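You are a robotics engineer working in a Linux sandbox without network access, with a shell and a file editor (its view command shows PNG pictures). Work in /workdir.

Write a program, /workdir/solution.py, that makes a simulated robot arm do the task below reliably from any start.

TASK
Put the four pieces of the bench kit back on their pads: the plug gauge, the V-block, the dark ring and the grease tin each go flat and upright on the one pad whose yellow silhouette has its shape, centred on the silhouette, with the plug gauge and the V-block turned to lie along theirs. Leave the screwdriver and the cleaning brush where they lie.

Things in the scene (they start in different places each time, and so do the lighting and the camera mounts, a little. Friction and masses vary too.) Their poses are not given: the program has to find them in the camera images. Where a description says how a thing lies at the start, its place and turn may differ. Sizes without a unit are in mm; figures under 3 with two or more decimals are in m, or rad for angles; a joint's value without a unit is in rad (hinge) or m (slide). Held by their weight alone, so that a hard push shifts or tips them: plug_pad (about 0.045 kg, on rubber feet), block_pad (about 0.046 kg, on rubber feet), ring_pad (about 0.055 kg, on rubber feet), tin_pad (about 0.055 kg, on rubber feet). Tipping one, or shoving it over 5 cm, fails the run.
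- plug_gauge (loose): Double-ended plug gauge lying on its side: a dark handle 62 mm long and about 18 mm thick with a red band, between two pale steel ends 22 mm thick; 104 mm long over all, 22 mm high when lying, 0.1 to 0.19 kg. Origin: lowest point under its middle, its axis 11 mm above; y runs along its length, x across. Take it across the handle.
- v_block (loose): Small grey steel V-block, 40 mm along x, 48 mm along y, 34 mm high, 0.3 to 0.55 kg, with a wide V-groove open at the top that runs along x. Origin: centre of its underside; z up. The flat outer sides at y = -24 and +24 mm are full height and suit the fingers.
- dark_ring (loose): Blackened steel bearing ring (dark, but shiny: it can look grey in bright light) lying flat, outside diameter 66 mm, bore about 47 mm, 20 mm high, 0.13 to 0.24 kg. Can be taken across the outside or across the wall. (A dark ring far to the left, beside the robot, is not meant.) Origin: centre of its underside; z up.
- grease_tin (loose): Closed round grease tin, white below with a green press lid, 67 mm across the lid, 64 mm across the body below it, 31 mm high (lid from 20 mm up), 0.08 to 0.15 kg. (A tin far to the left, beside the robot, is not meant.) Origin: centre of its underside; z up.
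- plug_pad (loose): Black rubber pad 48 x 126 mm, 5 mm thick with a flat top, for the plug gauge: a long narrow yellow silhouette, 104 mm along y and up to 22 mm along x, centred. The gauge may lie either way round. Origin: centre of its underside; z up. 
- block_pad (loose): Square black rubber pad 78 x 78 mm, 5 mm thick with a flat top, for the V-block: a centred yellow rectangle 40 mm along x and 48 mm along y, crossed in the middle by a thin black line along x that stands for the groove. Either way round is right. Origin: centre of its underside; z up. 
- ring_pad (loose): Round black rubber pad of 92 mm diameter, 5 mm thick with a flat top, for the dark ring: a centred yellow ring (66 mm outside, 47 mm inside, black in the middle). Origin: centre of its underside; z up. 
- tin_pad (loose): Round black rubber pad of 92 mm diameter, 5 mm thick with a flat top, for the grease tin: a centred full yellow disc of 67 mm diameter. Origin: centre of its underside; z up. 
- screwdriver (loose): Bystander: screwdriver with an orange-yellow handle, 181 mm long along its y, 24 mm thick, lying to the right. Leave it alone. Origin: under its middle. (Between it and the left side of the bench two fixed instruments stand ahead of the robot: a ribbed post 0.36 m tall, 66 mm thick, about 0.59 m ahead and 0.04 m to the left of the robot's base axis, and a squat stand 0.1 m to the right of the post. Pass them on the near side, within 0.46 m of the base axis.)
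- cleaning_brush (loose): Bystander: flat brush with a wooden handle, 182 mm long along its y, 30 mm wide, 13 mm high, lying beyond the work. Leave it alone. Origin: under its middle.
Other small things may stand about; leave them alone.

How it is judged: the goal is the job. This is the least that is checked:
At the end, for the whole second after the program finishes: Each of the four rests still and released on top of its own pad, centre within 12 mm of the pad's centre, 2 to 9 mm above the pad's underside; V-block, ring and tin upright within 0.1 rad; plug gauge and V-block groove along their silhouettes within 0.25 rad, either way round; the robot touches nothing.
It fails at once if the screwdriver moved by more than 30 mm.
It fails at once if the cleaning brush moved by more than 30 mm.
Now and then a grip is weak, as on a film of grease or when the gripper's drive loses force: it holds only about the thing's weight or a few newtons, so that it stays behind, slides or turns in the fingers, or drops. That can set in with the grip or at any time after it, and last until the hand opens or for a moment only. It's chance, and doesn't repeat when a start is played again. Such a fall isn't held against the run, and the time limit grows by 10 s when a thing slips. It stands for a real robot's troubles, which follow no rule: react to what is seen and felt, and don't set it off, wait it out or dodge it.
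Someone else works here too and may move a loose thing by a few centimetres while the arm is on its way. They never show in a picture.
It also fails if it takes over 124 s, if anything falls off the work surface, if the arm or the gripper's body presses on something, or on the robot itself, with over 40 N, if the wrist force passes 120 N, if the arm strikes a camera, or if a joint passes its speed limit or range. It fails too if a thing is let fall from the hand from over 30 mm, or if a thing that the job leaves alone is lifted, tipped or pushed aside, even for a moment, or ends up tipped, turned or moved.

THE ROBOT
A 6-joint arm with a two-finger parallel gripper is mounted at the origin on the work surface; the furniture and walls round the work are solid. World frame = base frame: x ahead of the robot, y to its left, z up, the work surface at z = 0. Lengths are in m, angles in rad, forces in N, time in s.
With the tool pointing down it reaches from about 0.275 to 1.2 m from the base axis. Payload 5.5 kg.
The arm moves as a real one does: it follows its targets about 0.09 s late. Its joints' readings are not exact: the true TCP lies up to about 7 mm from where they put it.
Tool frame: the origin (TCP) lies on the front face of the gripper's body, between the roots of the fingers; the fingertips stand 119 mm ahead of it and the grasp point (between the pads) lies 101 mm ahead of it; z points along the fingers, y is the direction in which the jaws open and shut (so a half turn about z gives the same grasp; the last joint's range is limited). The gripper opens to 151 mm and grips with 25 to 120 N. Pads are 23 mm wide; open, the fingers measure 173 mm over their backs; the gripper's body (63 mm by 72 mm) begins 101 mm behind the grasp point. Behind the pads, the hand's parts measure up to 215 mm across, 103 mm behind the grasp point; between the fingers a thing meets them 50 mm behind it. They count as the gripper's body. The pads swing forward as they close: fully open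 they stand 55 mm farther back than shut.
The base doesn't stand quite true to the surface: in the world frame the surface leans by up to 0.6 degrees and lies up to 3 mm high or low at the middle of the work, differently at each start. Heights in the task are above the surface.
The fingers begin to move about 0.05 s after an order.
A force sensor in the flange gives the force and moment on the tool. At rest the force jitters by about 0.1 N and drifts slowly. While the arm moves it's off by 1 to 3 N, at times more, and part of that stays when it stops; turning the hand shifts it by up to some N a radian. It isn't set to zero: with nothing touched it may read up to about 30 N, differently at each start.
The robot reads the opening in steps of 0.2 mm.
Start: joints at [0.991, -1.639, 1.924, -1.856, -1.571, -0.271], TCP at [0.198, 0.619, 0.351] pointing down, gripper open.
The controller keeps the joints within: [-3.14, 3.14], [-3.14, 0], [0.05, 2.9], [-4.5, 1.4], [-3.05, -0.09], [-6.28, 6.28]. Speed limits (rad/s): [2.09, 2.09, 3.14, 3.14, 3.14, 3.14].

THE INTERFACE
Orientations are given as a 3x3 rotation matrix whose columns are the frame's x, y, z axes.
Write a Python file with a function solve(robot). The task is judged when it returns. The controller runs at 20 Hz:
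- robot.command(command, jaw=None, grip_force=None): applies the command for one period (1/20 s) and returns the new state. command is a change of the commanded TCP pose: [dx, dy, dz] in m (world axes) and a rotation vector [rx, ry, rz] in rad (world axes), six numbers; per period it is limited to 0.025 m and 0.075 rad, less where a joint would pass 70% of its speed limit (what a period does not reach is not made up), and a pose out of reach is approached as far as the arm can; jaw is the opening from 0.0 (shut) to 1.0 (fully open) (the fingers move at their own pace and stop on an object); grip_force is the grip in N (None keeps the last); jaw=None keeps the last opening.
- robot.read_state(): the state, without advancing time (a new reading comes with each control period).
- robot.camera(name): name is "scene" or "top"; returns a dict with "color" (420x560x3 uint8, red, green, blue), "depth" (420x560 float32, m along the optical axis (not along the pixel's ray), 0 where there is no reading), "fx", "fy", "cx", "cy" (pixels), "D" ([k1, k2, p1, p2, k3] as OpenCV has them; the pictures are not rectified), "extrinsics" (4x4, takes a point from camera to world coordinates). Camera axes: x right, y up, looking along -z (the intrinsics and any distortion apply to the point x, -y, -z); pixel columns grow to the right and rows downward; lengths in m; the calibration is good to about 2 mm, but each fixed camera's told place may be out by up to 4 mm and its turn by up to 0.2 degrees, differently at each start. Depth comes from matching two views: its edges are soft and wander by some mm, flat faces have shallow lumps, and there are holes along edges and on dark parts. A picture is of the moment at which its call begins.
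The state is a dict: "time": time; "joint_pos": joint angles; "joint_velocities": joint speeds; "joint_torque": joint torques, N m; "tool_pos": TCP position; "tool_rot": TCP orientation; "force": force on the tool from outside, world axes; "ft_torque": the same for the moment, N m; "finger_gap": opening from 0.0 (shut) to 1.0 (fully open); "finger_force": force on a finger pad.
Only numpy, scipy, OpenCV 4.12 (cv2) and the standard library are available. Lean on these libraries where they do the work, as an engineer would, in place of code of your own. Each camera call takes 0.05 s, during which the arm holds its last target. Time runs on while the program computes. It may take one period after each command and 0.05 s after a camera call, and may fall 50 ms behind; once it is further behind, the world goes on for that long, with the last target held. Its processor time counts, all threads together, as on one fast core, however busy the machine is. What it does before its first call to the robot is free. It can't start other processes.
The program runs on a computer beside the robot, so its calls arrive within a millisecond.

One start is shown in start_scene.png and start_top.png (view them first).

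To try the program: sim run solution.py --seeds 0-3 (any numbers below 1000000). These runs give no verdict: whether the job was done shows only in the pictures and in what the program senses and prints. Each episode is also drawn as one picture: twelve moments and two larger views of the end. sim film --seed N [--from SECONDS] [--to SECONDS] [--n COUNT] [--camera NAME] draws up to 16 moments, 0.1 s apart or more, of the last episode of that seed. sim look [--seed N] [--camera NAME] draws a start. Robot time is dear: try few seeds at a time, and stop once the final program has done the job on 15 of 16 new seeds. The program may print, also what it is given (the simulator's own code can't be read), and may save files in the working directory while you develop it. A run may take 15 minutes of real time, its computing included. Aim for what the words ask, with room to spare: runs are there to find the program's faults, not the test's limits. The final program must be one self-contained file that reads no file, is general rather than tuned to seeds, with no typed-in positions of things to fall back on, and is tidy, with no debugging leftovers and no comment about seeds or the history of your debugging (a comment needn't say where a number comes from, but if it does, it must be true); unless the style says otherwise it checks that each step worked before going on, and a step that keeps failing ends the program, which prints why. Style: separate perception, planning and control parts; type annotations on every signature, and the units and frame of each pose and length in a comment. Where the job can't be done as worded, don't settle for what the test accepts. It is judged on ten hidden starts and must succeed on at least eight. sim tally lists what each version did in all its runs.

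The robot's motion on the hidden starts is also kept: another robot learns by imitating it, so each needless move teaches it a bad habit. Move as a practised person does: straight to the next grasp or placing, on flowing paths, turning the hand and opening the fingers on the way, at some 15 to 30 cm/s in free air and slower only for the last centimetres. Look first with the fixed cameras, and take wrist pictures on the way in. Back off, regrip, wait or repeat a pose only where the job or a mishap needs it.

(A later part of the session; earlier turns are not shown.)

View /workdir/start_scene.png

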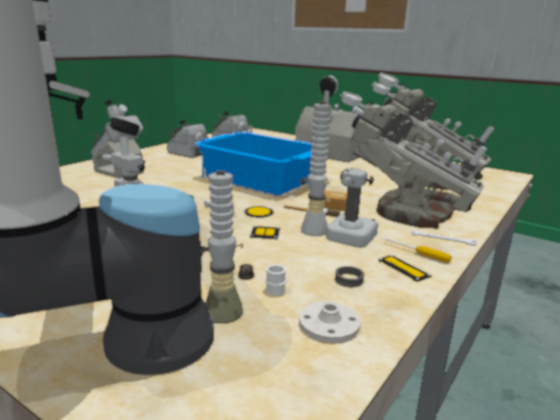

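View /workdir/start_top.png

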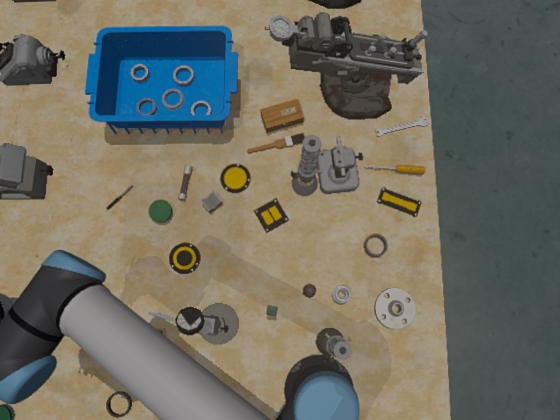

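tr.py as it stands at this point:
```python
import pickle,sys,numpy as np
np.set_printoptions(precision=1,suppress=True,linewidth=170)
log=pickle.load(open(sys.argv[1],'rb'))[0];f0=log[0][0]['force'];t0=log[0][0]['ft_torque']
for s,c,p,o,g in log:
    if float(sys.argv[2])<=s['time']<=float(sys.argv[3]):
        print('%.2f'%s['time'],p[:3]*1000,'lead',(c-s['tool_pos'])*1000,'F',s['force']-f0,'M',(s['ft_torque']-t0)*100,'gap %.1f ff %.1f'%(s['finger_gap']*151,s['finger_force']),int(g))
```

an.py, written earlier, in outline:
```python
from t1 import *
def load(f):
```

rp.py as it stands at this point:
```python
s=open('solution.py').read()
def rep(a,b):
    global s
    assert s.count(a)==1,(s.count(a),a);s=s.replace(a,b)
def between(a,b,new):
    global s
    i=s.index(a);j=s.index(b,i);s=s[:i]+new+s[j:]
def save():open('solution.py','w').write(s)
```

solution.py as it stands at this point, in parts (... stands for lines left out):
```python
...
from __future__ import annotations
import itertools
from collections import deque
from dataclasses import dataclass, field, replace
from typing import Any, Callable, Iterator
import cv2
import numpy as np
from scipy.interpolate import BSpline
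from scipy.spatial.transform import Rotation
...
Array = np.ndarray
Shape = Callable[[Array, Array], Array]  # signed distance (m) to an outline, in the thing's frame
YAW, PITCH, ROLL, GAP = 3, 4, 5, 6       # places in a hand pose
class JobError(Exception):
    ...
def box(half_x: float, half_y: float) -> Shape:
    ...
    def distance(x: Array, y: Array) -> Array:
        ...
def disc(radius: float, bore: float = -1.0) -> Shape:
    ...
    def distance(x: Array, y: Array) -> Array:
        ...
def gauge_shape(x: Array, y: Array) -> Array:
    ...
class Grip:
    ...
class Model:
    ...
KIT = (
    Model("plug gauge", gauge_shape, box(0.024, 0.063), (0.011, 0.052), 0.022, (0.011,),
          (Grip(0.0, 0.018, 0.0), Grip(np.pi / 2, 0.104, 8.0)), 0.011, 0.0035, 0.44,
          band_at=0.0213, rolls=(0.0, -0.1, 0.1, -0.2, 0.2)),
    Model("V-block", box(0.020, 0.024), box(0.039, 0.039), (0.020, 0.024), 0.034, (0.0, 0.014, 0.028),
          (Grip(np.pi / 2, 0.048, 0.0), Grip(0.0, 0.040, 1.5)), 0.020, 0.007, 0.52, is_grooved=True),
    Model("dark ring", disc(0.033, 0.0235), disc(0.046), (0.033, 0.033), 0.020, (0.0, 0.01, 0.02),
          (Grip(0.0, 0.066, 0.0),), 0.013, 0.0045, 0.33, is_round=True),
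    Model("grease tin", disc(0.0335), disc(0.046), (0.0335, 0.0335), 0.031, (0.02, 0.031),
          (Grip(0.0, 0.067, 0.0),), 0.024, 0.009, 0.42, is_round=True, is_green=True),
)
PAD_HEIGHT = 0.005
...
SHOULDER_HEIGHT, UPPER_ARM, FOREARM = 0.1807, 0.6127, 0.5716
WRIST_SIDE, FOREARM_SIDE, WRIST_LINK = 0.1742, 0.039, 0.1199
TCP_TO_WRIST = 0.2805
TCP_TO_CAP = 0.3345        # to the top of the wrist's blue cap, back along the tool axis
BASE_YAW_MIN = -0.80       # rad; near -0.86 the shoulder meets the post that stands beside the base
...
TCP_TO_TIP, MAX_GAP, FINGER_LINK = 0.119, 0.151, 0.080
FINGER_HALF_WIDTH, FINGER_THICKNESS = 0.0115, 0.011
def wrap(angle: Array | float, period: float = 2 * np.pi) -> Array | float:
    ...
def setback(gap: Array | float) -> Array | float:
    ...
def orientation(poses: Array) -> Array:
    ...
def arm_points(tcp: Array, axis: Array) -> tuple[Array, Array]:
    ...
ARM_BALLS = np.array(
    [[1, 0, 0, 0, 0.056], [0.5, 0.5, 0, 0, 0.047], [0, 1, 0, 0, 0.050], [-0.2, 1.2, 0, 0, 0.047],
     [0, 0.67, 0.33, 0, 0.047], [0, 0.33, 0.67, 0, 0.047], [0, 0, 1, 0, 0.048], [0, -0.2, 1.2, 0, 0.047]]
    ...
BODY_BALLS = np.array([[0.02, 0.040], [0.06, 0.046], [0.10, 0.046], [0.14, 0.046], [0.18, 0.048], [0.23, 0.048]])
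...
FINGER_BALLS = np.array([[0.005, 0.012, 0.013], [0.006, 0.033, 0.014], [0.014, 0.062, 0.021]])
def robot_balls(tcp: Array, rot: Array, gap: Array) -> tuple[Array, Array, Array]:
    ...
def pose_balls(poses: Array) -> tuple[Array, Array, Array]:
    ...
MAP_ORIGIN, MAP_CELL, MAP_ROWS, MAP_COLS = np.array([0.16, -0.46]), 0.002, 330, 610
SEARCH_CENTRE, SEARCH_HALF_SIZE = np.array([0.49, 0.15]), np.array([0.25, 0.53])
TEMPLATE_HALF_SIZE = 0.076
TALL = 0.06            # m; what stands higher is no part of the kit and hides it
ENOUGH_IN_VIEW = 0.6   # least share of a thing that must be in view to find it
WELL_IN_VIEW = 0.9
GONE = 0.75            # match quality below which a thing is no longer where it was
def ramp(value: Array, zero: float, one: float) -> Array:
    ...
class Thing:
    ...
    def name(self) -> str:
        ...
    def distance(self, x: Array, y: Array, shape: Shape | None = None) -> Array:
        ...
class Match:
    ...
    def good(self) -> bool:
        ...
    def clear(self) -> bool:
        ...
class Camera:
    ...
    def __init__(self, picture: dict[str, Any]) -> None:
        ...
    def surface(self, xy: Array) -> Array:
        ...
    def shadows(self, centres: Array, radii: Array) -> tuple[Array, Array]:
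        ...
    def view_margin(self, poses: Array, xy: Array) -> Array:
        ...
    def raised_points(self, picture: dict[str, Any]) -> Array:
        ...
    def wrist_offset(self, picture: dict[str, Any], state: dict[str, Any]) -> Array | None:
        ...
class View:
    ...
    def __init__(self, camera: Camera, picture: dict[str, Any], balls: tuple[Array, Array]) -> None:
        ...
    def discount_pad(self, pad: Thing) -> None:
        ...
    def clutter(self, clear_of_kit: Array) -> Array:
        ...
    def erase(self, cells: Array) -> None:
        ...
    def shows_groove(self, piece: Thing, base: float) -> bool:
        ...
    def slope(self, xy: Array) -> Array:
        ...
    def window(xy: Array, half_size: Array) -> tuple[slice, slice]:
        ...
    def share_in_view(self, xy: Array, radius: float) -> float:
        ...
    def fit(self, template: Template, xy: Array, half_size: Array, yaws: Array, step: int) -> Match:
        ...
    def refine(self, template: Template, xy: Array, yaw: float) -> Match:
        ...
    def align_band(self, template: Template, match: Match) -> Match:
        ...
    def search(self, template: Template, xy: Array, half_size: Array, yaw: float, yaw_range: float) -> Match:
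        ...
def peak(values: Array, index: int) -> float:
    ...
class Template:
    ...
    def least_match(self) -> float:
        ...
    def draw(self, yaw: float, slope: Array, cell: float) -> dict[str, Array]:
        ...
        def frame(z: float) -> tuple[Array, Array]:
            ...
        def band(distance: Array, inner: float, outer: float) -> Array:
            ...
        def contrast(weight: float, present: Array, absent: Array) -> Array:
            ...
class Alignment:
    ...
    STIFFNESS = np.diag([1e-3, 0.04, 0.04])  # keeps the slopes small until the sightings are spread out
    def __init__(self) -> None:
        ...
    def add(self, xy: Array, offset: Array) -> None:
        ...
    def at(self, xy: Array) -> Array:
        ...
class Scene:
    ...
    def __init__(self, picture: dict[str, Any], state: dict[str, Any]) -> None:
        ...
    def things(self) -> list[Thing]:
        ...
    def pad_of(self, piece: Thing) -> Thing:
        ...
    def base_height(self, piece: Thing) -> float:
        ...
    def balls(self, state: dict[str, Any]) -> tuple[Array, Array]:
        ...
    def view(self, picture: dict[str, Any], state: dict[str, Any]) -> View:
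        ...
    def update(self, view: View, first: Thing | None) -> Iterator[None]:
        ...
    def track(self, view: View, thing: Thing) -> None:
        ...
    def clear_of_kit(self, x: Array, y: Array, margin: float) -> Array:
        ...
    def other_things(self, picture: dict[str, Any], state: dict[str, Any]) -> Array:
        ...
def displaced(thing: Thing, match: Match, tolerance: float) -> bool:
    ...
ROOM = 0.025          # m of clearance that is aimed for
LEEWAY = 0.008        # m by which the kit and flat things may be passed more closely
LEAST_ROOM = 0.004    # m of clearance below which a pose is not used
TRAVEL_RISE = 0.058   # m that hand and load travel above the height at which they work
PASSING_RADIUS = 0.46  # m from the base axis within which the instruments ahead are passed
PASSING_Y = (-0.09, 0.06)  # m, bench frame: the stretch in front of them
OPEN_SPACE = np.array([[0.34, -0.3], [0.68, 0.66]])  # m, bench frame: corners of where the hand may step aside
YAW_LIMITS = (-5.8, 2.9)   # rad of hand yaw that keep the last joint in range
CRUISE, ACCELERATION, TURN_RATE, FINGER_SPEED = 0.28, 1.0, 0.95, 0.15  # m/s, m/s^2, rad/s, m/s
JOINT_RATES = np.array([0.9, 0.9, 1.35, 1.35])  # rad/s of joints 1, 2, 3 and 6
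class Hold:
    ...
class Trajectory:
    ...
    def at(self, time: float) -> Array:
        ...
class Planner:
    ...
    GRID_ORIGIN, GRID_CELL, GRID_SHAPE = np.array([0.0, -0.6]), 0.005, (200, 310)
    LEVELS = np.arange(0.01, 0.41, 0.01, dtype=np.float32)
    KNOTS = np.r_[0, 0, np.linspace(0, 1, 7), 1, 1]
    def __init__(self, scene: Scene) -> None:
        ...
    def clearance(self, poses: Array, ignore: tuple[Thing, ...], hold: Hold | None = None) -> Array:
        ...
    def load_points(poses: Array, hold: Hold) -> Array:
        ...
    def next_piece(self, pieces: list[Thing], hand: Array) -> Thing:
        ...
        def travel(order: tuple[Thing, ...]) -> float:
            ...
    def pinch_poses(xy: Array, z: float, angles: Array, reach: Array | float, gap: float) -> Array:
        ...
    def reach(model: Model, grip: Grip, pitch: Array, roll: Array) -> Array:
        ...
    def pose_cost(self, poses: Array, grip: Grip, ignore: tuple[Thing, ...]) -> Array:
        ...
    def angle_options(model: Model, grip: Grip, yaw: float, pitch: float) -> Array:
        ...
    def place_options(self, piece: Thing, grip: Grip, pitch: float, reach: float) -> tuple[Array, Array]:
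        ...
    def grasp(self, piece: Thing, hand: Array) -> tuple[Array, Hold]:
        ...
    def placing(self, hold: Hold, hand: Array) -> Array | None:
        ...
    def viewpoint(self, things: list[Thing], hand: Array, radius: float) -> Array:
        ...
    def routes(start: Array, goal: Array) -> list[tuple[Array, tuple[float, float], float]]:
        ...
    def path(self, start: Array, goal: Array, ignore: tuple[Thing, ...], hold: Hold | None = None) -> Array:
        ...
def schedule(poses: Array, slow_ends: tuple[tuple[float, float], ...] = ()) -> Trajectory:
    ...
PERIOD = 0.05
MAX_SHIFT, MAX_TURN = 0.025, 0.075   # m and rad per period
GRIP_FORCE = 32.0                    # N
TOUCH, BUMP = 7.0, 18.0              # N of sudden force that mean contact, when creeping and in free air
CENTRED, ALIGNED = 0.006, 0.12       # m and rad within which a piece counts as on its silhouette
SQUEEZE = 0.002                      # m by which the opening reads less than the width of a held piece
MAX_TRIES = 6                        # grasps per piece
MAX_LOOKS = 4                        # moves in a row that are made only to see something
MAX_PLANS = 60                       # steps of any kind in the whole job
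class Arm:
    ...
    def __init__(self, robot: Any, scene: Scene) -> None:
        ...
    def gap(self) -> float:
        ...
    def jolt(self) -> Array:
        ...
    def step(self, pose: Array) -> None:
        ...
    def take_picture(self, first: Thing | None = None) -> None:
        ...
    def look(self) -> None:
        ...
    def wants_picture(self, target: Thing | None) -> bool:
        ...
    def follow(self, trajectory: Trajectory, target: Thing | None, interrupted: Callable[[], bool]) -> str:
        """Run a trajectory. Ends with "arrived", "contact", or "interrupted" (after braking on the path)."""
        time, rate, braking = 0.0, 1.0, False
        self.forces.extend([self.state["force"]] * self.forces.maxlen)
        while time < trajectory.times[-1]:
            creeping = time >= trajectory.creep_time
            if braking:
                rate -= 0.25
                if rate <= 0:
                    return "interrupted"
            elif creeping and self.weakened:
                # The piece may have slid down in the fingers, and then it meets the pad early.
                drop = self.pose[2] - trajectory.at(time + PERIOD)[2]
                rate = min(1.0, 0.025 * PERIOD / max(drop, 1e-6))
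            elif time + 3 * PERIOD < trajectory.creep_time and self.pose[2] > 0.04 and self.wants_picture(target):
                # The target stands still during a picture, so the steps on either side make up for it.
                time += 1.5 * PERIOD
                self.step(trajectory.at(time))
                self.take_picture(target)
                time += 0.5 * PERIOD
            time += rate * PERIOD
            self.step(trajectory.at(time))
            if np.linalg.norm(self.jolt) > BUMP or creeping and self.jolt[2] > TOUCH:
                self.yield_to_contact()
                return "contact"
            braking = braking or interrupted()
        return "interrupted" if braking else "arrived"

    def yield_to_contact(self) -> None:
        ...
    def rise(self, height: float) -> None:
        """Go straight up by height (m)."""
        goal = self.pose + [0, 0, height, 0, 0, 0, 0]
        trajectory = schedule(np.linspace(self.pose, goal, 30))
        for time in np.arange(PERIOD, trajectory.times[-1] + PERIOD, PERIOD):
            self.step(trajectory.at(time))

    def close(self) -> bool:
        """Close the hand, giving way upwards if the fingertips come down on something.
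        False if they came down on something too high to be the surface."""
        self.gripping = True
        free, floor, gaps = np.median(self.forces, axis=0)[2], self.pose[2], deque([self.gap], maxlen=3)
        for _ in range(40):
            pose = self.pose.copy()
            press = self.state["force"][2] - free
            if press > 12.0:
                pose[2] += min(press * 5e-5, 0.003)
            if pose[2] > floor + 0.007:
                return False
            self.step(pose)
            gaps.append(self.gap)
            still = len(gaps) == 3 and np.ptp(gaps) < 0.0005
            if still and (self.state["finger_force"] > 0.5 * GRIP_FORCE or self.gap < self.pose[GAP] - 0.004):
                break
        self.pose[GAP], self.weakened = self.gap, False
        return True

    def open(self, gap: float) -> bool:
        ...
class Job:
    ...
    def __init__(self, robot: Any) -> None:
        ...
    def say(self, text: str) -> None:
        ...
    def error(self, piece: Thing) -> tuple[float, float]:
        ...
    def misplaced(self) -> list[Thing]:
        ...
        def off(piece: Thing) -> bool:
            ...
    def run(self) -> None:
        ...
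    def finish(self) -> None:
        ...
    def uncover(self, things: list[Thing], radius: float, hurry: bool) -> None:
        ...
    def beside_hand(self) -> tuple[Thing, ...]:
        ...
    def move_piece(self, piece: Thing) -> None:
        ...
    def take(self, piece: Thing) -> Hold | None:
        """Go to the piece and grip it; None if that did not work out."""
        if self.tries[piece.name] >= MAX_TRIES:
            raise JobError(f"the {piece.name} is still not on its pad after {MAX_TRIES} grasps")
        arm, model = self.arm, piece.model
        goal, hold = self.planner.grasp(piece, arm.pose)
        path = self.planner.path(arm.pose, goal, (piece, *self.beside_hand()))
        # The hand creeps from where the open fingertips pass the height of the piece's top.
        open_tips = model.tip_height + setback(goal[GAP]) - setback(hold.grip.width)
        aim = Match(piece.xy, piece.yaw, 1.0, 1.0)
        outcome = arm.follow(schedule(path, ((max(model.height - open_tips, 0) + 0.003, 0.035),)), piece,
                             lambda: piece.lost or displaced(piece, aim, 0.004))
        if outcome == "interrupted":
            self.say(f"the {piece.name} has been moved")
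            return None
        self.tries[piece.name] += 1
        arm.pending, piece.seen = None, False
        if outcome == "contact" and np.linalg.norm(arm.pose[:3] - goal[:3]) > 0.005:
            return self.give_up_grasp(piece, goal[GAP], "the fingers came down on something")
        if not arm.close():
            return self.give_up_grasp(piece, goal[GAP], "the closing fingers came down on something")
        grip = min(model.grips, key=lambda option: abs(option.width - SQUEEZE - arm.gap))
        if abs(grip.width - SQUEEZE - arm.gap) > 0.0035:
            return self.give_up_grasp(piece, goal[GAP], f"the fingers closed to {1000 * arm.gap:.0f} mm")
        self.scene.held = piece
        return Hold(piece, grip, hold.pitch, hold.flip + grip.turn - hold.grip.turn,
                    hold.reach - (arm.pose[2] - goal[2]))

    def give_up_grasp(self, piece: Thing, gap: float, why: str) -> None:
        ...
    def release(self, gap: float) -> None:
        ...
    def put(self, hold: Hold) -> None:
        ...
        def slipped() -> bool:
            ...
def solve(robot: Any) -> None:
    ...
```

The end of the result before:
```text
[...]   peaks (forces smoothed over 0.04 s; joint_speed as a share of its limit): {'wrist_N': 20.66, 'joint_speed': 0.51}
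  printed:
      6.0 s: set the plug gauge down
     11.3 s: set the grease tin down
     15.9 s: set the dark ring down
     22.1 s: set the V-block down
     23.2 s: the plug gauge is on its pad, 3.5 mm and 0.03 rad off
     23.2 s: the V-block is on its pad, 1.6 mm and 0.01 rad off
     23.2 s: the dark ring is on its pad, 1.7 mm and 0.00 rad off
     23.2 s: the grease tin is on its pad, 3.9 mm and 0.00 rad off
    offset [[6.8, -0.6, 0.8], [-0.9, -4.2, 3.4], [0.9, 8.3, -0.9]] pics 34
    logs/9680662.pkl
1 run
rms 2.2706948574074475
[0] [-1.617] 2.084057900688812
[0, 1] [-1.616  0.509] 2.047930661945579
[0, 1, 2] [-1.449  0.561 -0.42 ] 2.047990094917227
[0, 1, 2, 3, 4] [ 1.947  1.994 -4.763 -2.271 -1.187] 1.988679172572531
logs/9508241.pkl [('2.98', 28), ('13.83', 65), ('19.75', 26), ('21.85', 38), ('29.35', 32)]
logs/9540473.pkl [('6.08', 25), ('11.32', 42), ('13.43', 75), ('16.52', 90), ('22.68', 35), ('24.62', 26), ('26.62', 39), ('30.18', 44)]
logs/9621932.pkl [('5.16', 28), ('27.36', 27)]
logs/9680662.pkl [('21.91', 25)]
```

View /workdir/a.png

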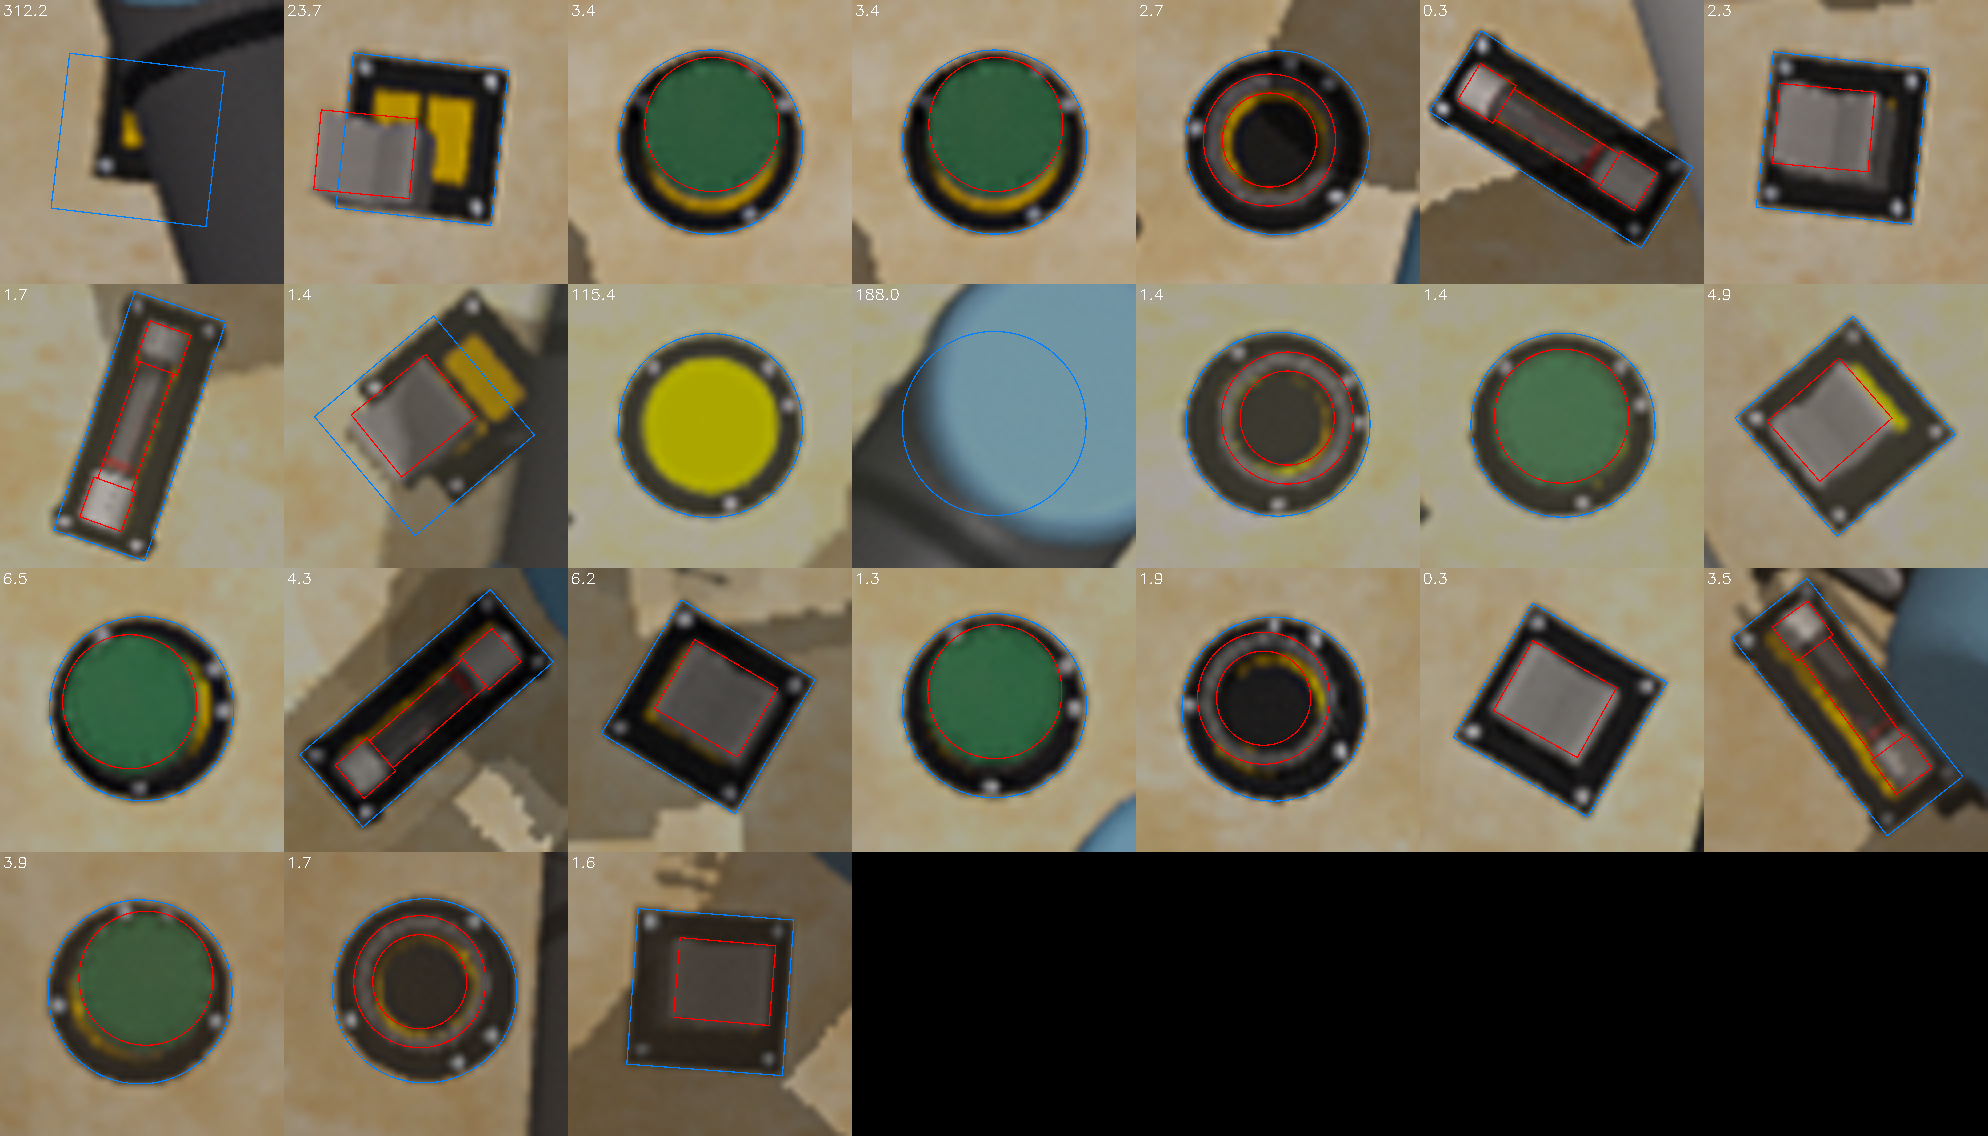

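```bash
cd /workdir; python3 tr.py logs/9540473.pkl 16.2 16.8;echo; python3 tr.py logs/9540473.pkl 13.1 13.6; echo; python3 tr.py logs/9508241.pkl 13.55 13.95; cat > t10.py <<'E'
from an import *
for f in sorted(glob.glob('logs2/*.pkl')+glob.glob('logs/*.pkl')):
    log=load(f)[0];g=np.array([l[4] for l in log]);on=np.nonzero(g[1:]&~g[:-1])[0];off=np.nonzero(~g[1:]&g[:-1])[0];r=[]
    for a,b in zip(on,off):
        if b-a<22 or log[b][2][2]>.03:continue
        k=next(i for i in range(a+3,b) if log[i][2][2]>log[a+1][2][2]+.004)
        zl=log[k-3][2][2]
        r.append('w%.0f: %.1f (d%.2f off %.1f)'%(log[b][0]['finger_gap']*151,(log[b][2][2]-zl-.005)*1000,np.linalg.norm(log[a][2][:2]-log[b][2][:2]),(log[b][3][2]-log[a][3][2])*1000))
    print(r)
E
python3 t10.py
```

```text
16.23 [ 477.6 -321.5   -0.1] lead [ 0.1 -0.1 -0.9] F [ 1.7 -0.9 -0.7] M [ 45.  -55.8  -2.1] gap 117.9 ff 0.0 0
16.27 [ 477.6 -321.5   -0.2] lead [ 0.1 -0.1 -0.1] F [ 1.7 -1.1 -0.2] M [ 45.2 -54.   -3.7] gap 117.9 ff 0.0 1
16.32 [ 477.6 -321.5   -0.2] lead [ 0.1 -0.1  0.1] F [ 1.7 -1.2 -0.3] M [ 43.2 -55.4  -1.6] gap 111.7 ff 0.0 1
16.38 [ 477.6 -321.5   -0.2] lead [ 0.1 -0.   0.1] F [-2.4  3.8 14.7] M [152.3 207.5 -40.9] gap 103.7 ff 9.1 1
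16.43 [ 477.6 -321.5   -0.2] lead [-0.5  1.1 -0.7] F [-11.2  10.4  80.1] M [ 219.2 1045.1 -134.1] gap 96.5 ff 40.5 1
16.48 [ 477.6 -321.5    0.6] lead [-1.4  2.3  0. ] F [-11.2  10.4  84.4] M [ 176.2 1096.  -137.4] gap 90.3 ff 42.7 1
16.52 [ 477.6 -321.5    3.6] lead [-1.7  2.7  0.5] F [-14.   11.1  88.7] M [ 154.2 1167.  -146.4] gap 82.3 ff 45.0 1
16.57 [ 477.6 -321.5    6.6] lead [-1.9  3.  -2.4] F [-12.3   6.6  73.4] M [  47.7  955.4 -116.2] gap 72.3 ff 36.8 0
16.62 [ 477.6 -321.5    6.6] lead [-1.7  2.  -2.5] F [ 2.7 -1.8  4.1] M [ 15.5 -63.9   6.6] gap 78.8 ff 1.5 0
16.68 [ 477.6 -321.5    6.6] lead [-0.7  0.7 -1.1] F [ 0.9 -0.9  0.3] M [ 59.3 -44.2  -6.6] gap 86.8 ff 0.0 0
16.73 [ 477.6 -321.5    6.6] lead [-0.2  0.2 -0.4] F [ 1.7 -1.3  0.5] M [ 50.1 -48.8  -4.1] gap 94.7 ff 0.0 0
16.77 [ 477.6 -321.5    6.6] lead [-0.  0.  1.] F [ 1.7 -1.6  0.3] M [ 48.9 -52.4  -3.9] gap 102.7 ff 0.0 0

13.12 [425.3  11.8   4.6] lead [ 0.1 -0.  -2.8] F [ 1.3 -2.1  0.9] M [ -9.3 -35.2 -12.3] gap 118.9 ff 0.0 0
13.18 [425.3  11.8   2.9] lead [ 0.1 -0.  -2.2] F [ 2.1 -1.9  1.4] M [-10.4 -36.6 -12.6] gap 118.9 ff 0.0 0
13.22 [425.3  11.8   1.7] lead [ 0.1 -0.  -0.9] F [ 2.5 -2.2  0.9] M [-10.2 -35.1 -12.8] gap 118.9 ff 0.0 0
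13.28 [425.3  11.8   1.6] lead [ 0.1 -0.  -0.2] F [ 2.2 -2.5  0. ] M [ -9.5 -33.3 -13.3] gap 118.9 ff 0.0 1
13.32 [425.3  11.8   1.6] lead [-0.6  0.6 -0.6] F [ -0.9 -17.   43.6] M [-714.3   -4.   -61. ] gap 112.9 ff 21.1 1
13.38 [425.3  11.8   1.6] lead [-2.9  2.4 -1. ] F [ -6.5 -27.4  67.1] M [-1204.9   113.    -94.9] gap 105.5 ff 33.5 1
13.43 [425.3  11.8   3.8] lead [-4.7  3.5 -0.9] F [  3.4 -24.5  71.6] M [-1182.   -209.    -56.7] gap 97.5 ff 35.9 1
13.47 [425.3  11.8   6.8] lead [-5.8  3.8 -4. ] F [  9.5 -21.9  66.7] M [-1027.   -426.9   -18.2] gap 89.5 ff 32.8 0
13.53 [425.3  11.8   6.8] lead [-4.1  2.2 -3.6] F [ 4.  -0.7 12.5] M [ -69.2 -170.4    3.5] gap 95.7 ff 6.8 0
13.57 [425.3  11.8   6.8] lead [-1.7  0.8 -1.6] F [-0.  -2.2 -0.8] M [ -0.3 -12.9 -12.6] gap 103.7 ff 0.0 0

13.58 [460.4  26.2  16.8] lead [ 0.1 -0.  -2. ] F [ 0.1 -0.3 -1.5] M [-26.3 -10.9  -7.4] gap 65.1 ff 39.1 1
13.63 [460.4  26.2  15.6] lead [ 0.1 -0.  -2.1] F [ 0.1 -0.  -0.9] M [-25.1  -9.7  -8.3] gap 65.1 ff 39.1 1
13.68 [460.4  26.2  14.2] lead [ 0.1 -0.  -2.1] F [ 0.7 -0.2 -1.3] M [-24.9 -10.6 -10. ] gap 65.1 ff 39.1 1
13.73 [460.4  26.2  12.9] lead [ 0.1 -0.  -2.1] F [ 0.7 -0.3 -1.5] M [-26.3 -10.   -9.1] gap 65.1 ff 39.1 1
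13.78 [460.4  26.2  11.6] lead [ 0.  -0.  -1.7] F [-10.5   5.1  27.5] M [117.3 424.9 -16.6] gap 65.1 ff 41.3 1
13.83 [460.4  26.2  10.7] lead [-0.2  0.1  0.3] F [-28.1   9.9  57.4] M [ 313.4 1095.3   -8.7] gap 65.1 ff 43.6 1
13.88 [460.4  26.2  12.5] lead [-0.1 -0.  -0. ] F [-10.    4.   20.2] M [ 91.7 379.9 -14.1] gap 65.1 ff 40.7 0
13.93 [460.4  26.2  12.5] lead [-0.1  0.  -0.1] F [ 0.2  0.3 -0.1] M [-27.6 -11.5  -9.2] gap 71.6 ff 0.0 0
['w47: -0.7 (d0.31 off 0.2)', 'w65: 3.0 (d0.29 off -0.3)', 'w63: -1.1 (d0.15 off -0.1)', 'w15: -1.9 (d0.65 off 0.0)', 'w47: -5.3 (d0.02 off 0.0)']
['w15: -1.8 (d0.15 off -0.1)', 'w47: -0.5 (d0.23 off -0.1)', 'w63: -1.5 (d0.19 off -0.0)', 'w66: -1.5 (d0.12 off -0.0)', 'w47: -6.4 (d0.02 off 0.0)']
['w66: -2.0 (d0.28 off 0.0)', 'w103: -1.2 (d0.17 off 0.0)', 'w47: 0.5 (d0.54 off 0.0)', 'w65: -6.6 (d0.01 off 0.0)', 'w63: -0.2 (d0.15 off 0.1)', 'w39: -6.6 (d0.01 off 0.0)']
['w103: -0.7 (d0.51 off 0.5)', 'w65: -1.1 (d0.37 off -0.3)', 'w63: -1.4 (d0.18 off 0.5)', 'w47: -1.6 (d0.50 off 0.6)']
['w66: -2.0 (d0.71 off -1.4)', 'w38: -0.4 (d0.61 off 1.1)', 'w63: -1.4 (d0.27 off 0.5)', 'w16: -1.8 (d0.11 off 0.4)']
['w63: 1.3 (d0.46 off -0.2)', 'w39: -2.6 (d0.58 off -0.6)', 'w16: -1.4 (d0.15 off 0.4)', 'w66: -1.8 (d0.29 off -0.3)']
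['w16: -1.0 (d0.50 off -0.9)', 'w63: -1.5 (d0.55 off 0.4)', 'w38: 1.0 (d0.23 off -0.2)', 'w16: -6.8 (d0.02 off 0.0)', 'w66: -0.3 (d0.38 off 0.0)']
['w16: -1.4 (d0.16 off -0.1)', 'w47: 0.5 (d0.54 off -1.3)', 'w65: 3.9 (d0.28 off 0.4)', 'w63: -0.4 (d0.19 off 0.1)']
['w16: -1.7 (d0.20 off 0.3)', 'w47: 0.5 (d0.63 off 0.4)', 'w62: -0.1 (d0.15 off 0.1)', 'w66: -1.2 (d0.16 off 0.2)']
['w66: -1.2 (d0.23 off -0.6)', 'w63: 0.4 (d0.62 off -1.6)', 'w16: -2.1 (d0.35 off 0.4)', 'w47: -0.8 (d0.12 off -0.0)']
```

```bash
cd /workdir; cat > p8.py <<'E'
from rp import *
rep('''    def close(self) -> bool:
        """Close the hand, giving''','''    def close(self, width: float) -> bool:
        """Close on something width (m) wide, giving''')
rep("if pose[2] > floor + 0.007:","if pose[2] > floor + 0.007 or press > 25.0 and self.gap > width + 0.015:")
rep("arm.close()","arm.close(hold.grip.width)")
rep("0.025 * PERIOD / max","0.02 * PERIOD / max")
save()
E
python3 p8.py; awk 'length>120{print FILENAME":"FNR": "length}' solution.py; sed -n '/^class Scene/,/^def displaced/p;/^# Control/,$p' solution.py
```

```text
solution.py:762: 123
solution.py:783: 122
solution.py:1159: 122
class Scene:
    """The poses of the pieces and pads, kept up to date from top pictures."""

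    def __init__(self, picture: dict[str, Any], state: dict[str, Any]) -> None:
        self.camera = Camera(picture)
        self.pieces = [Thing(model, False) for model in KIT]
        self.pads = {model.name: Thing(model, True) for model in KIT}
        self.held: Thing | None = None
        self.alignment = Alignment()
        self.clutter = np.zeros((MAP_ROWS, MAP_COLS), bool)  # the map's cells that show other things
        view = self.view(picture, state)
        for _ in self.update(view, None):
            pass
        missing = [thing.name for thing in self.things if thing.lost]
        if missing:
            raise JobError("the top camera does not show the " + " or the ".join(missing))
        self.clutter = view.clutter(self.clear_of_kit(self.camera.map_x, self.camera.map_y, 0.018))
        self.obstacles = self.other_things(picture, state)

    @property
    def things(self) -> list[Thing]:
        return [*self.pads.values(), *self.pieces]

    def pad_of(self, piece: Thing) -> Thing:
        return self.pads[piece.model.name]

    def base_height(self, piece: Thing) -> float:
        """Height (m, bench frame) of what the piece lies on."""
        return PAD_HEIGHT if any(pad.distance(*piece.xy) < 0.005 for pad in self.pads.values()) else 0.0

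    def balls(self, state: dict[str, Any]) -> tuple[Array, Array]:
        """Centres and radii (m, bench frame) of balls round the robot and its load."""
        tcp = state["tool_pos"] - self.alignment.at(state["tool_pos"][:2])
        tcp[2] -= self.camera.surface(tcp[:2])
        gap = np.array([min(state["finger_gap"], 1.0) * MAX_GAP])
        centres, radii, _ = robot_balls(tcp[None], state["tool_rot"][None], gap)
        radii[-len(ARM_BALLS):] *= 0.6  # depth shows the arm's outline better than the balls do
        if self.held is None:
            return centres[0], radii
        load = tcp + (TCP_TO_TIP - 0.01) * state["tool_rot"][:, 2]
        return np.vstack([centres[0], load]), np.r_[radii, np.hypot(*self.held.model.half_size)]

    def view(self, picture: dict[str, Any], state: dict[str, Any]) -> View:
        """Take in a picture and the robot's state at that moment."""
        offset = self.camera.wrist_offset(picture, state)
        if offset is not None:
            self.alignment.add(state["tool_pos"][:2], offset)
        view = View(self.camera, picture, self.balls(state))
        view.erase(self.clutter)
        return view

    def update(self, view: View, first: Thing | None) -> Iterator[None]:
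        """Update every thing that the view shows, pausing after each so the work can be spread out."""
        pads = sorted(self.pads.values(), key=lambda pad: pad is not first)
        pieces = sorted(self.pieces, key=lambda piece: piece is not first)
        for thing in pads + pieces:
            if thing is self.held:
                continue
            self.track(view, thing)
            if thing.is_pad and not thing.lost:
                view.discount_pad(thing)
            yield

    def track(self, view: View, thing: Thing) -> None:
        """Look for a thing where it was, then near there, then anywhere."""
        if thing.is_pad:
            covered = any(piece is not self.held and thing.distance(*piece.xy) < 0.02 for piece in self.pieces)
            template = Template(thing.model, True, covered=covered)
        else:
            covered = False
            template = Template(thing.model, False, base=self.base_height(thing))
        if np.isnan(thing.xy[0]):
            match = view.search(template, SEARCH_CENTRE, SEARCH_HALF_SIZE, 0.0, np.pi / 2)
        elif thing.lost:
            match = view.search(template, thing.xy, np.full(2, 0.12), thing.yaw, np.pi / 2)
        elif view.share_in_view(thing.xy, 0.04) < 0.45:
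            return
        else:
            match = view.refine(template, thing.xy, thing.yaw)
            if match.good and thing.seen and not displaced(thing, match, 0.002 if match.clear else 0.007):
                return
            match = view.search(template, thing.xy, np.full(2, 0.06), thing.yaw, 0.6)
        gone = match.quality < (1 if thing.lost else GONE)
        if gone and not covered and view.share_in_view(thing.xy, 0.07) > WELL_IN_VIEW:
            thing.lost, thing.seen = True, False
            match = view.search(template, SEARCH_CENTRE, SEARCH_HALF_SIZE, 0.0, np.pi / 2)
        taken = any(other is not thing and other.is_pad == thing.is_pad and other.seen
                    and np.linalg.norm(other.xy - match.xy) < 0.02 for other in self.things)
        if not match.good or taken:
            return
        if not match.clear and not np.isnan(thing.xy[0]):
            # A half-hidden thing can show that it has been moved, but not that it is exactly in place.
            if not thing.seen or covered or template.base > 0:
                return
            if view.fit(template, thing.xy, np.full(2, 0.002), np.array([thing.yaw]), 1).quality > 0.6 * match.quality:
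                return
        thing.xy, thing.yaw, thing.seen, thing.lost = match.xy, match.yaw, True, False
        if thing.model.is_grooved and not thing.is_pad and match.clear:
            thing.upright = view.shows_groove(thing, template.base)

    def clear_of_kit(self, x: Array, y: Array, margin: float) -> Array:
        """Which points (m, bench frame) lie more than margin (m) outside every piece and pad."""
        return np.min([thing.distance(x, y) for thing in self.things], axis=0) > margin

    def other_things(self, picture: dict[str, Any], state: dict[str, Any]) -> Array:
        """Points (n, 3) of everything that is neither kit nor robot (m, bench frame)."""
        points = self.camera.raised_points(picture)
        points = points[np.linalg.norm(points - state["tool_pos"], axis=1) > 0.14]
        points = points[(points[:, 2] > TALL) | self.clear_of_kit(points[:, 0], points[:, 1], 0.016)]
        x, y = self.camera.map_x[self.clutter], self.camera.map_y[self.clutter]
        return np.vstack([points, np.c_[x, y, np.full(len(x), 0.01)]])


def displaced(thing: Thing, match: Match, tolerance: float) -> bool:
# Control
# ======================================================================================

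PERIOD = 0.05
MAX_SHIFT, MAX_TURN = 0.025, 0.075   # m and rad per period
GRIP_FORCE = 32.0                    # N
TOUCH, BUMP = 7.0, 18.0              # N of sudden force that mean contact, when creeping and in free air
CENTRED, ALIGNED = 0.006, 0.12       # m and rad within which a piece counts as on its silhouette
SQUEEZE = 0.002                      # m by which the opening reads less than the width of a held piece
MAX_TRIES = 6                        # grasps per piece
MAX_LOOKS = 4                        # moves in a row that are made only to see something
MAX_PLANS = 60                       # steps of any kind in the whole job


class Arm:
    """Moves the hand through bench-frame poses, while feeling for contact and keeping the scene up to date."""

    def __init__(self, robot: Any, scene: Scene) -> None:
        self.robot, self.scene = robot, scene
        self.state = robot.read_state()
        self.tcp, self.rot = self.state["tool_pos"].copy(), self.state["tool_rot"].copy()  # commanded, robot frame
        self.offset = np.zeros(3)    # m; robot frame minus camera world, changed without jumps
        tip = self.tcp + TCP_TO_TIP * self.rot[:, 2]
        self.pose = np.array([tip[0], tip[1], tip[2] - scene.camera.surface(tip[:2]),
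                              np.arctan2(self.rot[1, 1], self.rot[0, 1]), 0.0, 0.0, self.gap])  # commanded
        self.gripping = False
        self.weakened = False        # the present grip has been felt to give
        self.forces: deque[Array] = deque([self.state["force"]], maxlen=7)
        self.pending: Iterator[None] | None = None   # unfinished work on the last picture
        self.picture_time = -np.inf

    @property
    def gap(self) -> float:
        """The measured opening (m)."""
        return min(float(self.state["finger_gap"]), 1.0) * MAX_GAP

    @property
    def jolt(self) -> Array:
        """The force (N, robot frame) that has come on within the last few periods."""
        return self.forces[-1] - np.median(list(self.forces)[:4], axis=0)

    def step(self, pose: Array) -> None:
        """Command a hand pose for one period, then do a share of the work on the last picture."""
        if pose[2] > 0.035:
            self.offset += np.clip(self.scene.alignment.at(pose[:2]) - self.offset, -0.001, 0.001)
        rot = orientation(pose[None])[0]
        tcp = pose[:3] + self.offset + [0, 0, self.scene.camera.surface(pose[:2])] - TCP_TO_TIP * rot[:, 2]
        shift, turn = tcp - self.tcp, Rotation.from_matrix(rot @ self.rot.T).as_rotvec()
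        share = 1 / max(1.0, np.linalg.norm(shift) / MAX_SHIFT, np.linalg.norm(turn) / MAX_TURN)
        self.state = self.robot.command(np.r_[shift, turn] * share, grip_force=GRIP_FORCE,
                                        jaw=0.0 if self.gripping else float(pose[GAP] / MAX_GAP))
        self.tcp = self.tcp + shift * share
        self.rot = Rotation.from_rotvec(turn * share).as_matrix() @ self.rot
        self.pose = pose.copy()
        self.forces.append(self.state["force"])
        self.weakened = self.gripping and (self.weakened or self.state["finger_force"] < 0.7 * GRIP_FORCE)
        if self.pending is not None and sum(1 for _ in itertools.islice(self.pending, 3)) < 3:
            self.pending = None

    def take_picture(self, first: Thing | None = None) -> None:
        """Take a top picture (one period); the following steps evaluate it."""
        state = self.robot.read_state()
        self.pending = self.scene.update(self.scene.view(self.robot.camera("top"), state), first)
        self.picture_time = state["time"]

    def look(self) -> None:
        """Take a top picture and evaluate it at once."""
        self.take_picture()
        for _ in self.pending:
            pass
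        self.pending = None

    def wants_picture(self, target: Thing | None) -> bool:
        """Pictures come now and then, and more often while a near target is in view."""
        age = self.state["time"] - self.picture_time
        if self.pending is not None or age < 0.24:
            return False
        if age > 0.8 or self.scene.alignment.count < 3:
            return True
        return (target is not None and np.linalg.norm(target.xy - self.pose[:2]) < 0.35
                and self.scene.camera.view_margin(self.pose[None], target.xy)[0] > 0.0)

    def follow(self, trajectory: Trajectory, target: Thing | None, interrupted: Callable[[], bool]) -> str:
        """Run a trajectory. Ends with "arrived", "contact", or "interrupted" (after braking on the path)."""
        time, rate, braking = 0.0, 1.0, False
        self.forces.extend([self.state["force"]] * self.forces.maxlen)
        while time < trajectory.times[-1]:
            creeping = time >= trajectory.creep_time
            if braking:
                rate -= 0.25
                if rate <= 0:
                    return "interrupted"
            elif creeping and self.weakened:
                # The piece may have slid down in the fingers, and then it meets the pad early.
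                drop = self.pose[2] - trajectory.at(time + PERIOD)[2]
                rate = min(1.0, 0.02 * PERIOD / max(drop, 1e-6))
            elif time + 3 * PERIOD < trajectory.creep_time and self.pose[2] > 0.04 and self.wants_picture(target):
                # The target stands still during a picture, so the steps on either side make up for it.
                time += 1.5 * PERIOD
                self.step(trajectory.at(time))
                self.take_picture(target)
                time += 0.5 * PERIOD
            time += rate * PERIOD
            self.step(trajectory.at(time))
            if np.linalg.norm(self.jolt) > BUMP or creeping and self.jolt[2] > TOUCH:
                self.yield_to_contact()
                return "contact"
            braking = braking or interrupted()
        return "interrupted" if braking else "arrived"

    def yield_to_contact(self) -> None:
        """Take back the lead of the commanded position over the measured one."""
        pose = self.pose.copy()
        pose[:3] += self.state["tool_pos"] - self.tcp
        self.step(pose)

    def rise(self, height: float) -> None:
        """Go straight up by height (m)."""
        goal = self.pose + [0, 0, height, 0, 0, 0, 0]
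        trajectory = schedule(np.linspace(self.pose, goal, 30))
        for time in np.arange(PERIOD, trajectory.times[-1] + PERIOD, PERIOD):
            self.step(trajectory.at(time))

    def close(self, width: float) -> bool:
        """Close on something width (m) wide, giving way upwards if the fingertips come down on something.
        False if they came down on something too high to be the surface."""
        self.gripping = True
        free, floor, gaps = np.median(self.forces, axis=0)[2], self.pose[2], deque([self.gap], maxlen=3)
        for _ in range(40):
            pose = self.pose.copy()
            press = self.state["force"][2] - free
            if press > 12.0:
                pose[2] += min(press * 5e-5, 0.003)
            if pose[2] > floor + 0.007 or press > 25.0 and self.gap > width + 0.015:
                return False
            self.step(pose)
            gaps.append(self.gap)
            still = len(gaps) == 3 and np.ptp(gaps) < 0.0005
            if still and (self.state["finger_force"] > 0.5 * GRIP_FORCE or self.gap < self.pose[GAP] - 0.004):
                break
        self.pose[GAP], self.weakened = self.gap, False
        return True

    def open(self, gap: float) -> bool:
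        """Open towards gap (m) until the fingers are well on their way; False if they do not move."""
        enough = min(gap - 0.002, self.gap + 0.010)
        self.gripping = False
        pose = self.pose.copy()
        pose[GAP] = gap
        for _ in range(30):
            self.step(pose)
            if self.gap >= enough:
                return True
        return False


class Job:
    """Takes each piece to its pad, and goes on until pictures have shown all four in place."""

    def __init__(self, robot: Any) -> None:
        state = robot.read_state()
        self.scene = Scene(robot.camera("top"), state)
        self.planner = Planner(self.scene)
        self.arm = Arm(robot, self.scene)
        self.tries = {piece.name: 0 for piece in self.scene.pieces}
        self.looks = 0

    def say(self, text: str) -> None:
        print(f"{self.arm.state['time']:5.1f} s: {text}")

    def error(self, piece: Thing) -> tuple[float, float]:
        """How far (m) and by how much (rad) the piece is off its silhouette."""
        pad = self.scene.pad_of(piece)
        turned = 0.0 if piece.model.is_round else abs(wrap(piece.yaw - pad.yaw, np.pi))
        return float(np.linalg.norm(piece.xy - pad.xy)), float(turned)

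    def misplaced(self) -> list[Thing]:
        """The pieces known to be off their silhouettes."""
        def off(piece: Thing) -> bool:
            distance, angle = self.error(piece)
            checked = piece.seen and self.scene.pad_of(piece).seen
            return distance > 0.03 or checked and (distance > CENTRED or angle > ALIGNED)
        return [piece for piece in self.scene.pieces if off(piece)]

    def run(self) -> None:
        for _ in range(MAX_PLANS):
            lost = [thing for thing in self.scene.things if thing.lost]
            unchecked = [thing for thing in self.scene.things if not thing.seen]
            if lost:
                self.uncover(lost, 0.09, hurry=True)
            elif self.misplaced():
                self.move_piece(self.planner.next_piece(self.misplaced(), self.arm.pose))
            elif unchecked:
                self.uncover(unchecked, 0.07, hurry=False)
            else:
                self.finish()
                return
        raise JobError("the pieces do not stay on their pads")

    def finish(self) -> None:
        if self.arm.pose[2] < 0.05:
            self.arm.rise(0.05)
        for piece in self.scene.pieces:
            if not piece.upright:
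                raise JobError(f"the {piece.name} is on its pad but seems to have toppled, and I cannot right it")
            distance, angle = self.error(piece)
            self.say(f"the {piece.name} is on its pad, {1000 * distance:.1f} mm and {angle:.2f} rad off")

    def uncover(self, things: list[Thing], radius: float, hurry: bool) -> None:
        """Move aside until radius (m) round the things is in view; with hurry, stop once they are seen."""
        self.looks += 1
        if self.looks > MAX_LOOKS:
            raise JobError("cannot find the " + " or the ".join(thing.name for thing in things))
        goal = self.planner.viewpoint(things, self.arm.pose, radius + 0.04 * (self.looks - 1))
        path = self.planner.path(self.arm.pose, goal, self.beside_hand())
        if self.arm.follow(schedule(path), things[0], lambda: hurry and all(thing.seen for thing in things)) == "contact":
            self.say("touched something while moving aside")
            self.arm.rise(0.03)
        if not all(thing.seen for thing in things):
            self.arm.step(self.arm.pose)
            self.arm.look()

    def beside_hand(self) -> tuple[Thing, ...]:
        """The things between or under the fingers, which a path leaves by going straight up."""
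        return tuple(thing for thing in self.scene.things if thing.distance(*self.arm.pose[:2]) < 0.025)

    def move_piece(self, piece: Thing) -> None:
        self.looks = 0
        hold = self.take(piece)
        if hold is not None:
            self.put(hold)

    def take(self, piece: Thing) -> Hold | None:
        """Go to the piece and grip it; None if that did not work out."""
        if self.tries[piece.name] >= MAX_TRIES:
            raise JobError(f"the {piece.name} is still not on its pad after {MAX_TRIES} grasps")
        arm, model = self.arm, piece.model
        goal, hold = self.planner.grasp(piece, arm.pose)
        path = self.planner.path(arm.pose, goal, (piece, *self.beside_hand()))
        # The hand creeps from where the open fingertips pass the height of the piece's top.
        open_tips = model.tip_height + setback(goal[GAP]) - setback(hold.grip.width)
        aim = Match(piece.xy, piece.yaw, 1.0, 1.0)
        outcome = arm.follow(schedule(path, ((max(model.height - open_tips, 0) + 0.003, 0.035),)), piece,
                             lambda: piece.lost or displaced(piece, aim, 0.004))
        if outcome == "interrupted":
            self.say(f"the {piece.name} has been moved")
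            return None
        self.tries[piece.name] += 1
        arm.pending, piece.seen = None, False
        if outcome == "contact" and np.linalg.norm(arm.pose[:3] - goal[:3]) > 0.005:
            return self.give_up_grasp(piece, goal[GAP], "the fingers came down on something")
        if not arm.close(hold.grip.width):
            return self.give_up_grasp(piece, goal[GAP], "the closing fingers came down on something")
        grip = min(model.grips, key=lambda option: abs(option.width - SQUEEZE - arm.gap))
        if abs(grip.width - SQUEEZE - arm.gap) > 0.0035:
            return self.give_up_grasp(piece, goal[GAP], f"the fingers closed to {1000 * arm.gap:.0f} mm")
        self.scene.held = piece
        return Hold(piece, grip, hold.pitch, hold.flip + grip.turn - hold.grip.turn,
                    hold.reach - (arm.pose[2] - goal[2]))

    def give_up_grasp(self, piece: Thing, gap: float, why: str) -> None:
        """Let go, back at the opening gap (m), and have the piece looked for again."""
        self.say(f"no grip on the {piece.name}: {why}")
        self.release(gap)
        piece.lost = True

    def release(self, gap: float) -> None:
        """Open the hand to gap (m)."""
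        if not self.arm.open(gap):
            raise JobError("the hand does not open")
        self.scene.held, self.arm.pending = None, None

    def put(self, hold: Hold) -> None:
        """Carry the held piece to its pad, lower it until it is felt to rest, and let go."""
        arm, piece, pad = self.arm, hold.piece, self.scene.pad_of(hold.piece)
        origin, width = arm.pose.copy(), arm.gap

        def slipped() -> bool:
            return arm.gap < width - 0.006 and arm.state["finger_force"] < 0.3 * GRIP_FORCE

        for _ in range(MAX_TRIES):
            goal = self.planner.placing(hold, arm.pose)
            reachable = goal is not None
            if not reachable:
                self.say(f"this hold no longer fits the {pad.name}; putting the piece back")
                goal = origin + [0, 0, 0, 0, 0, 0, 0.026]
            # The path goes on below the pad's top, so that it ends on contact.
            low = np.r_[goal[:2], goal[2] - 0.006, goal[YAW:GAP], arm.pose[GAP]]
            path = self.planner.path(arm.pose, low + [0, 0, 0.006, 0, 0, 0, 0], (pad, *self.beside_hand()), hold)
            aim = Match(pad.xy, pad.yaw, 1.0, 1.0)
            trajectory = schedule(np.vstack([path, np.linspace(path[-1], low, 12)]), ((0.0085, 0.01), (0.022, 0.05)))
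            outcome = arm.follow(trajectory, pad, lambda: slipped() or displaced(pad, aim, 0.003))
            if slipped():
                self.say(f"the {piece.name} slipped out of the fingers")
                self.scene.held, arm.pending, arm.gripping = None, None, False
                arm.pose[GAP] = arm.gap
                piece.xy, piece.lost = arm.pose[:2].copy(), True
                return
            if outcome == "interrupted":
                self.say(f"the {pad.name} has been moved")
            elif outcome == "contact" and np.linalg.norm(arm.pose[:2] - goal[:2]) > 0.01:
                self.say(f"touched something while carrying the {piece.name}")
                arm.rise(0.03)
            else:
                self.release(goal[GAP])
                if reachable:
                    piece.xy, piece.yaw, pad.seen = pad.xy.copy(), pad.yaw, False
                self.say(f"set the {piece.name} down")
                return
        raise JobError(f"cannot get the {piece.name} to its pad")


def solve(robot: Any) -> None:
    try:
        Job(robot).run()
    except JobError as error:
        print(f"Stopped: {error}.")
```

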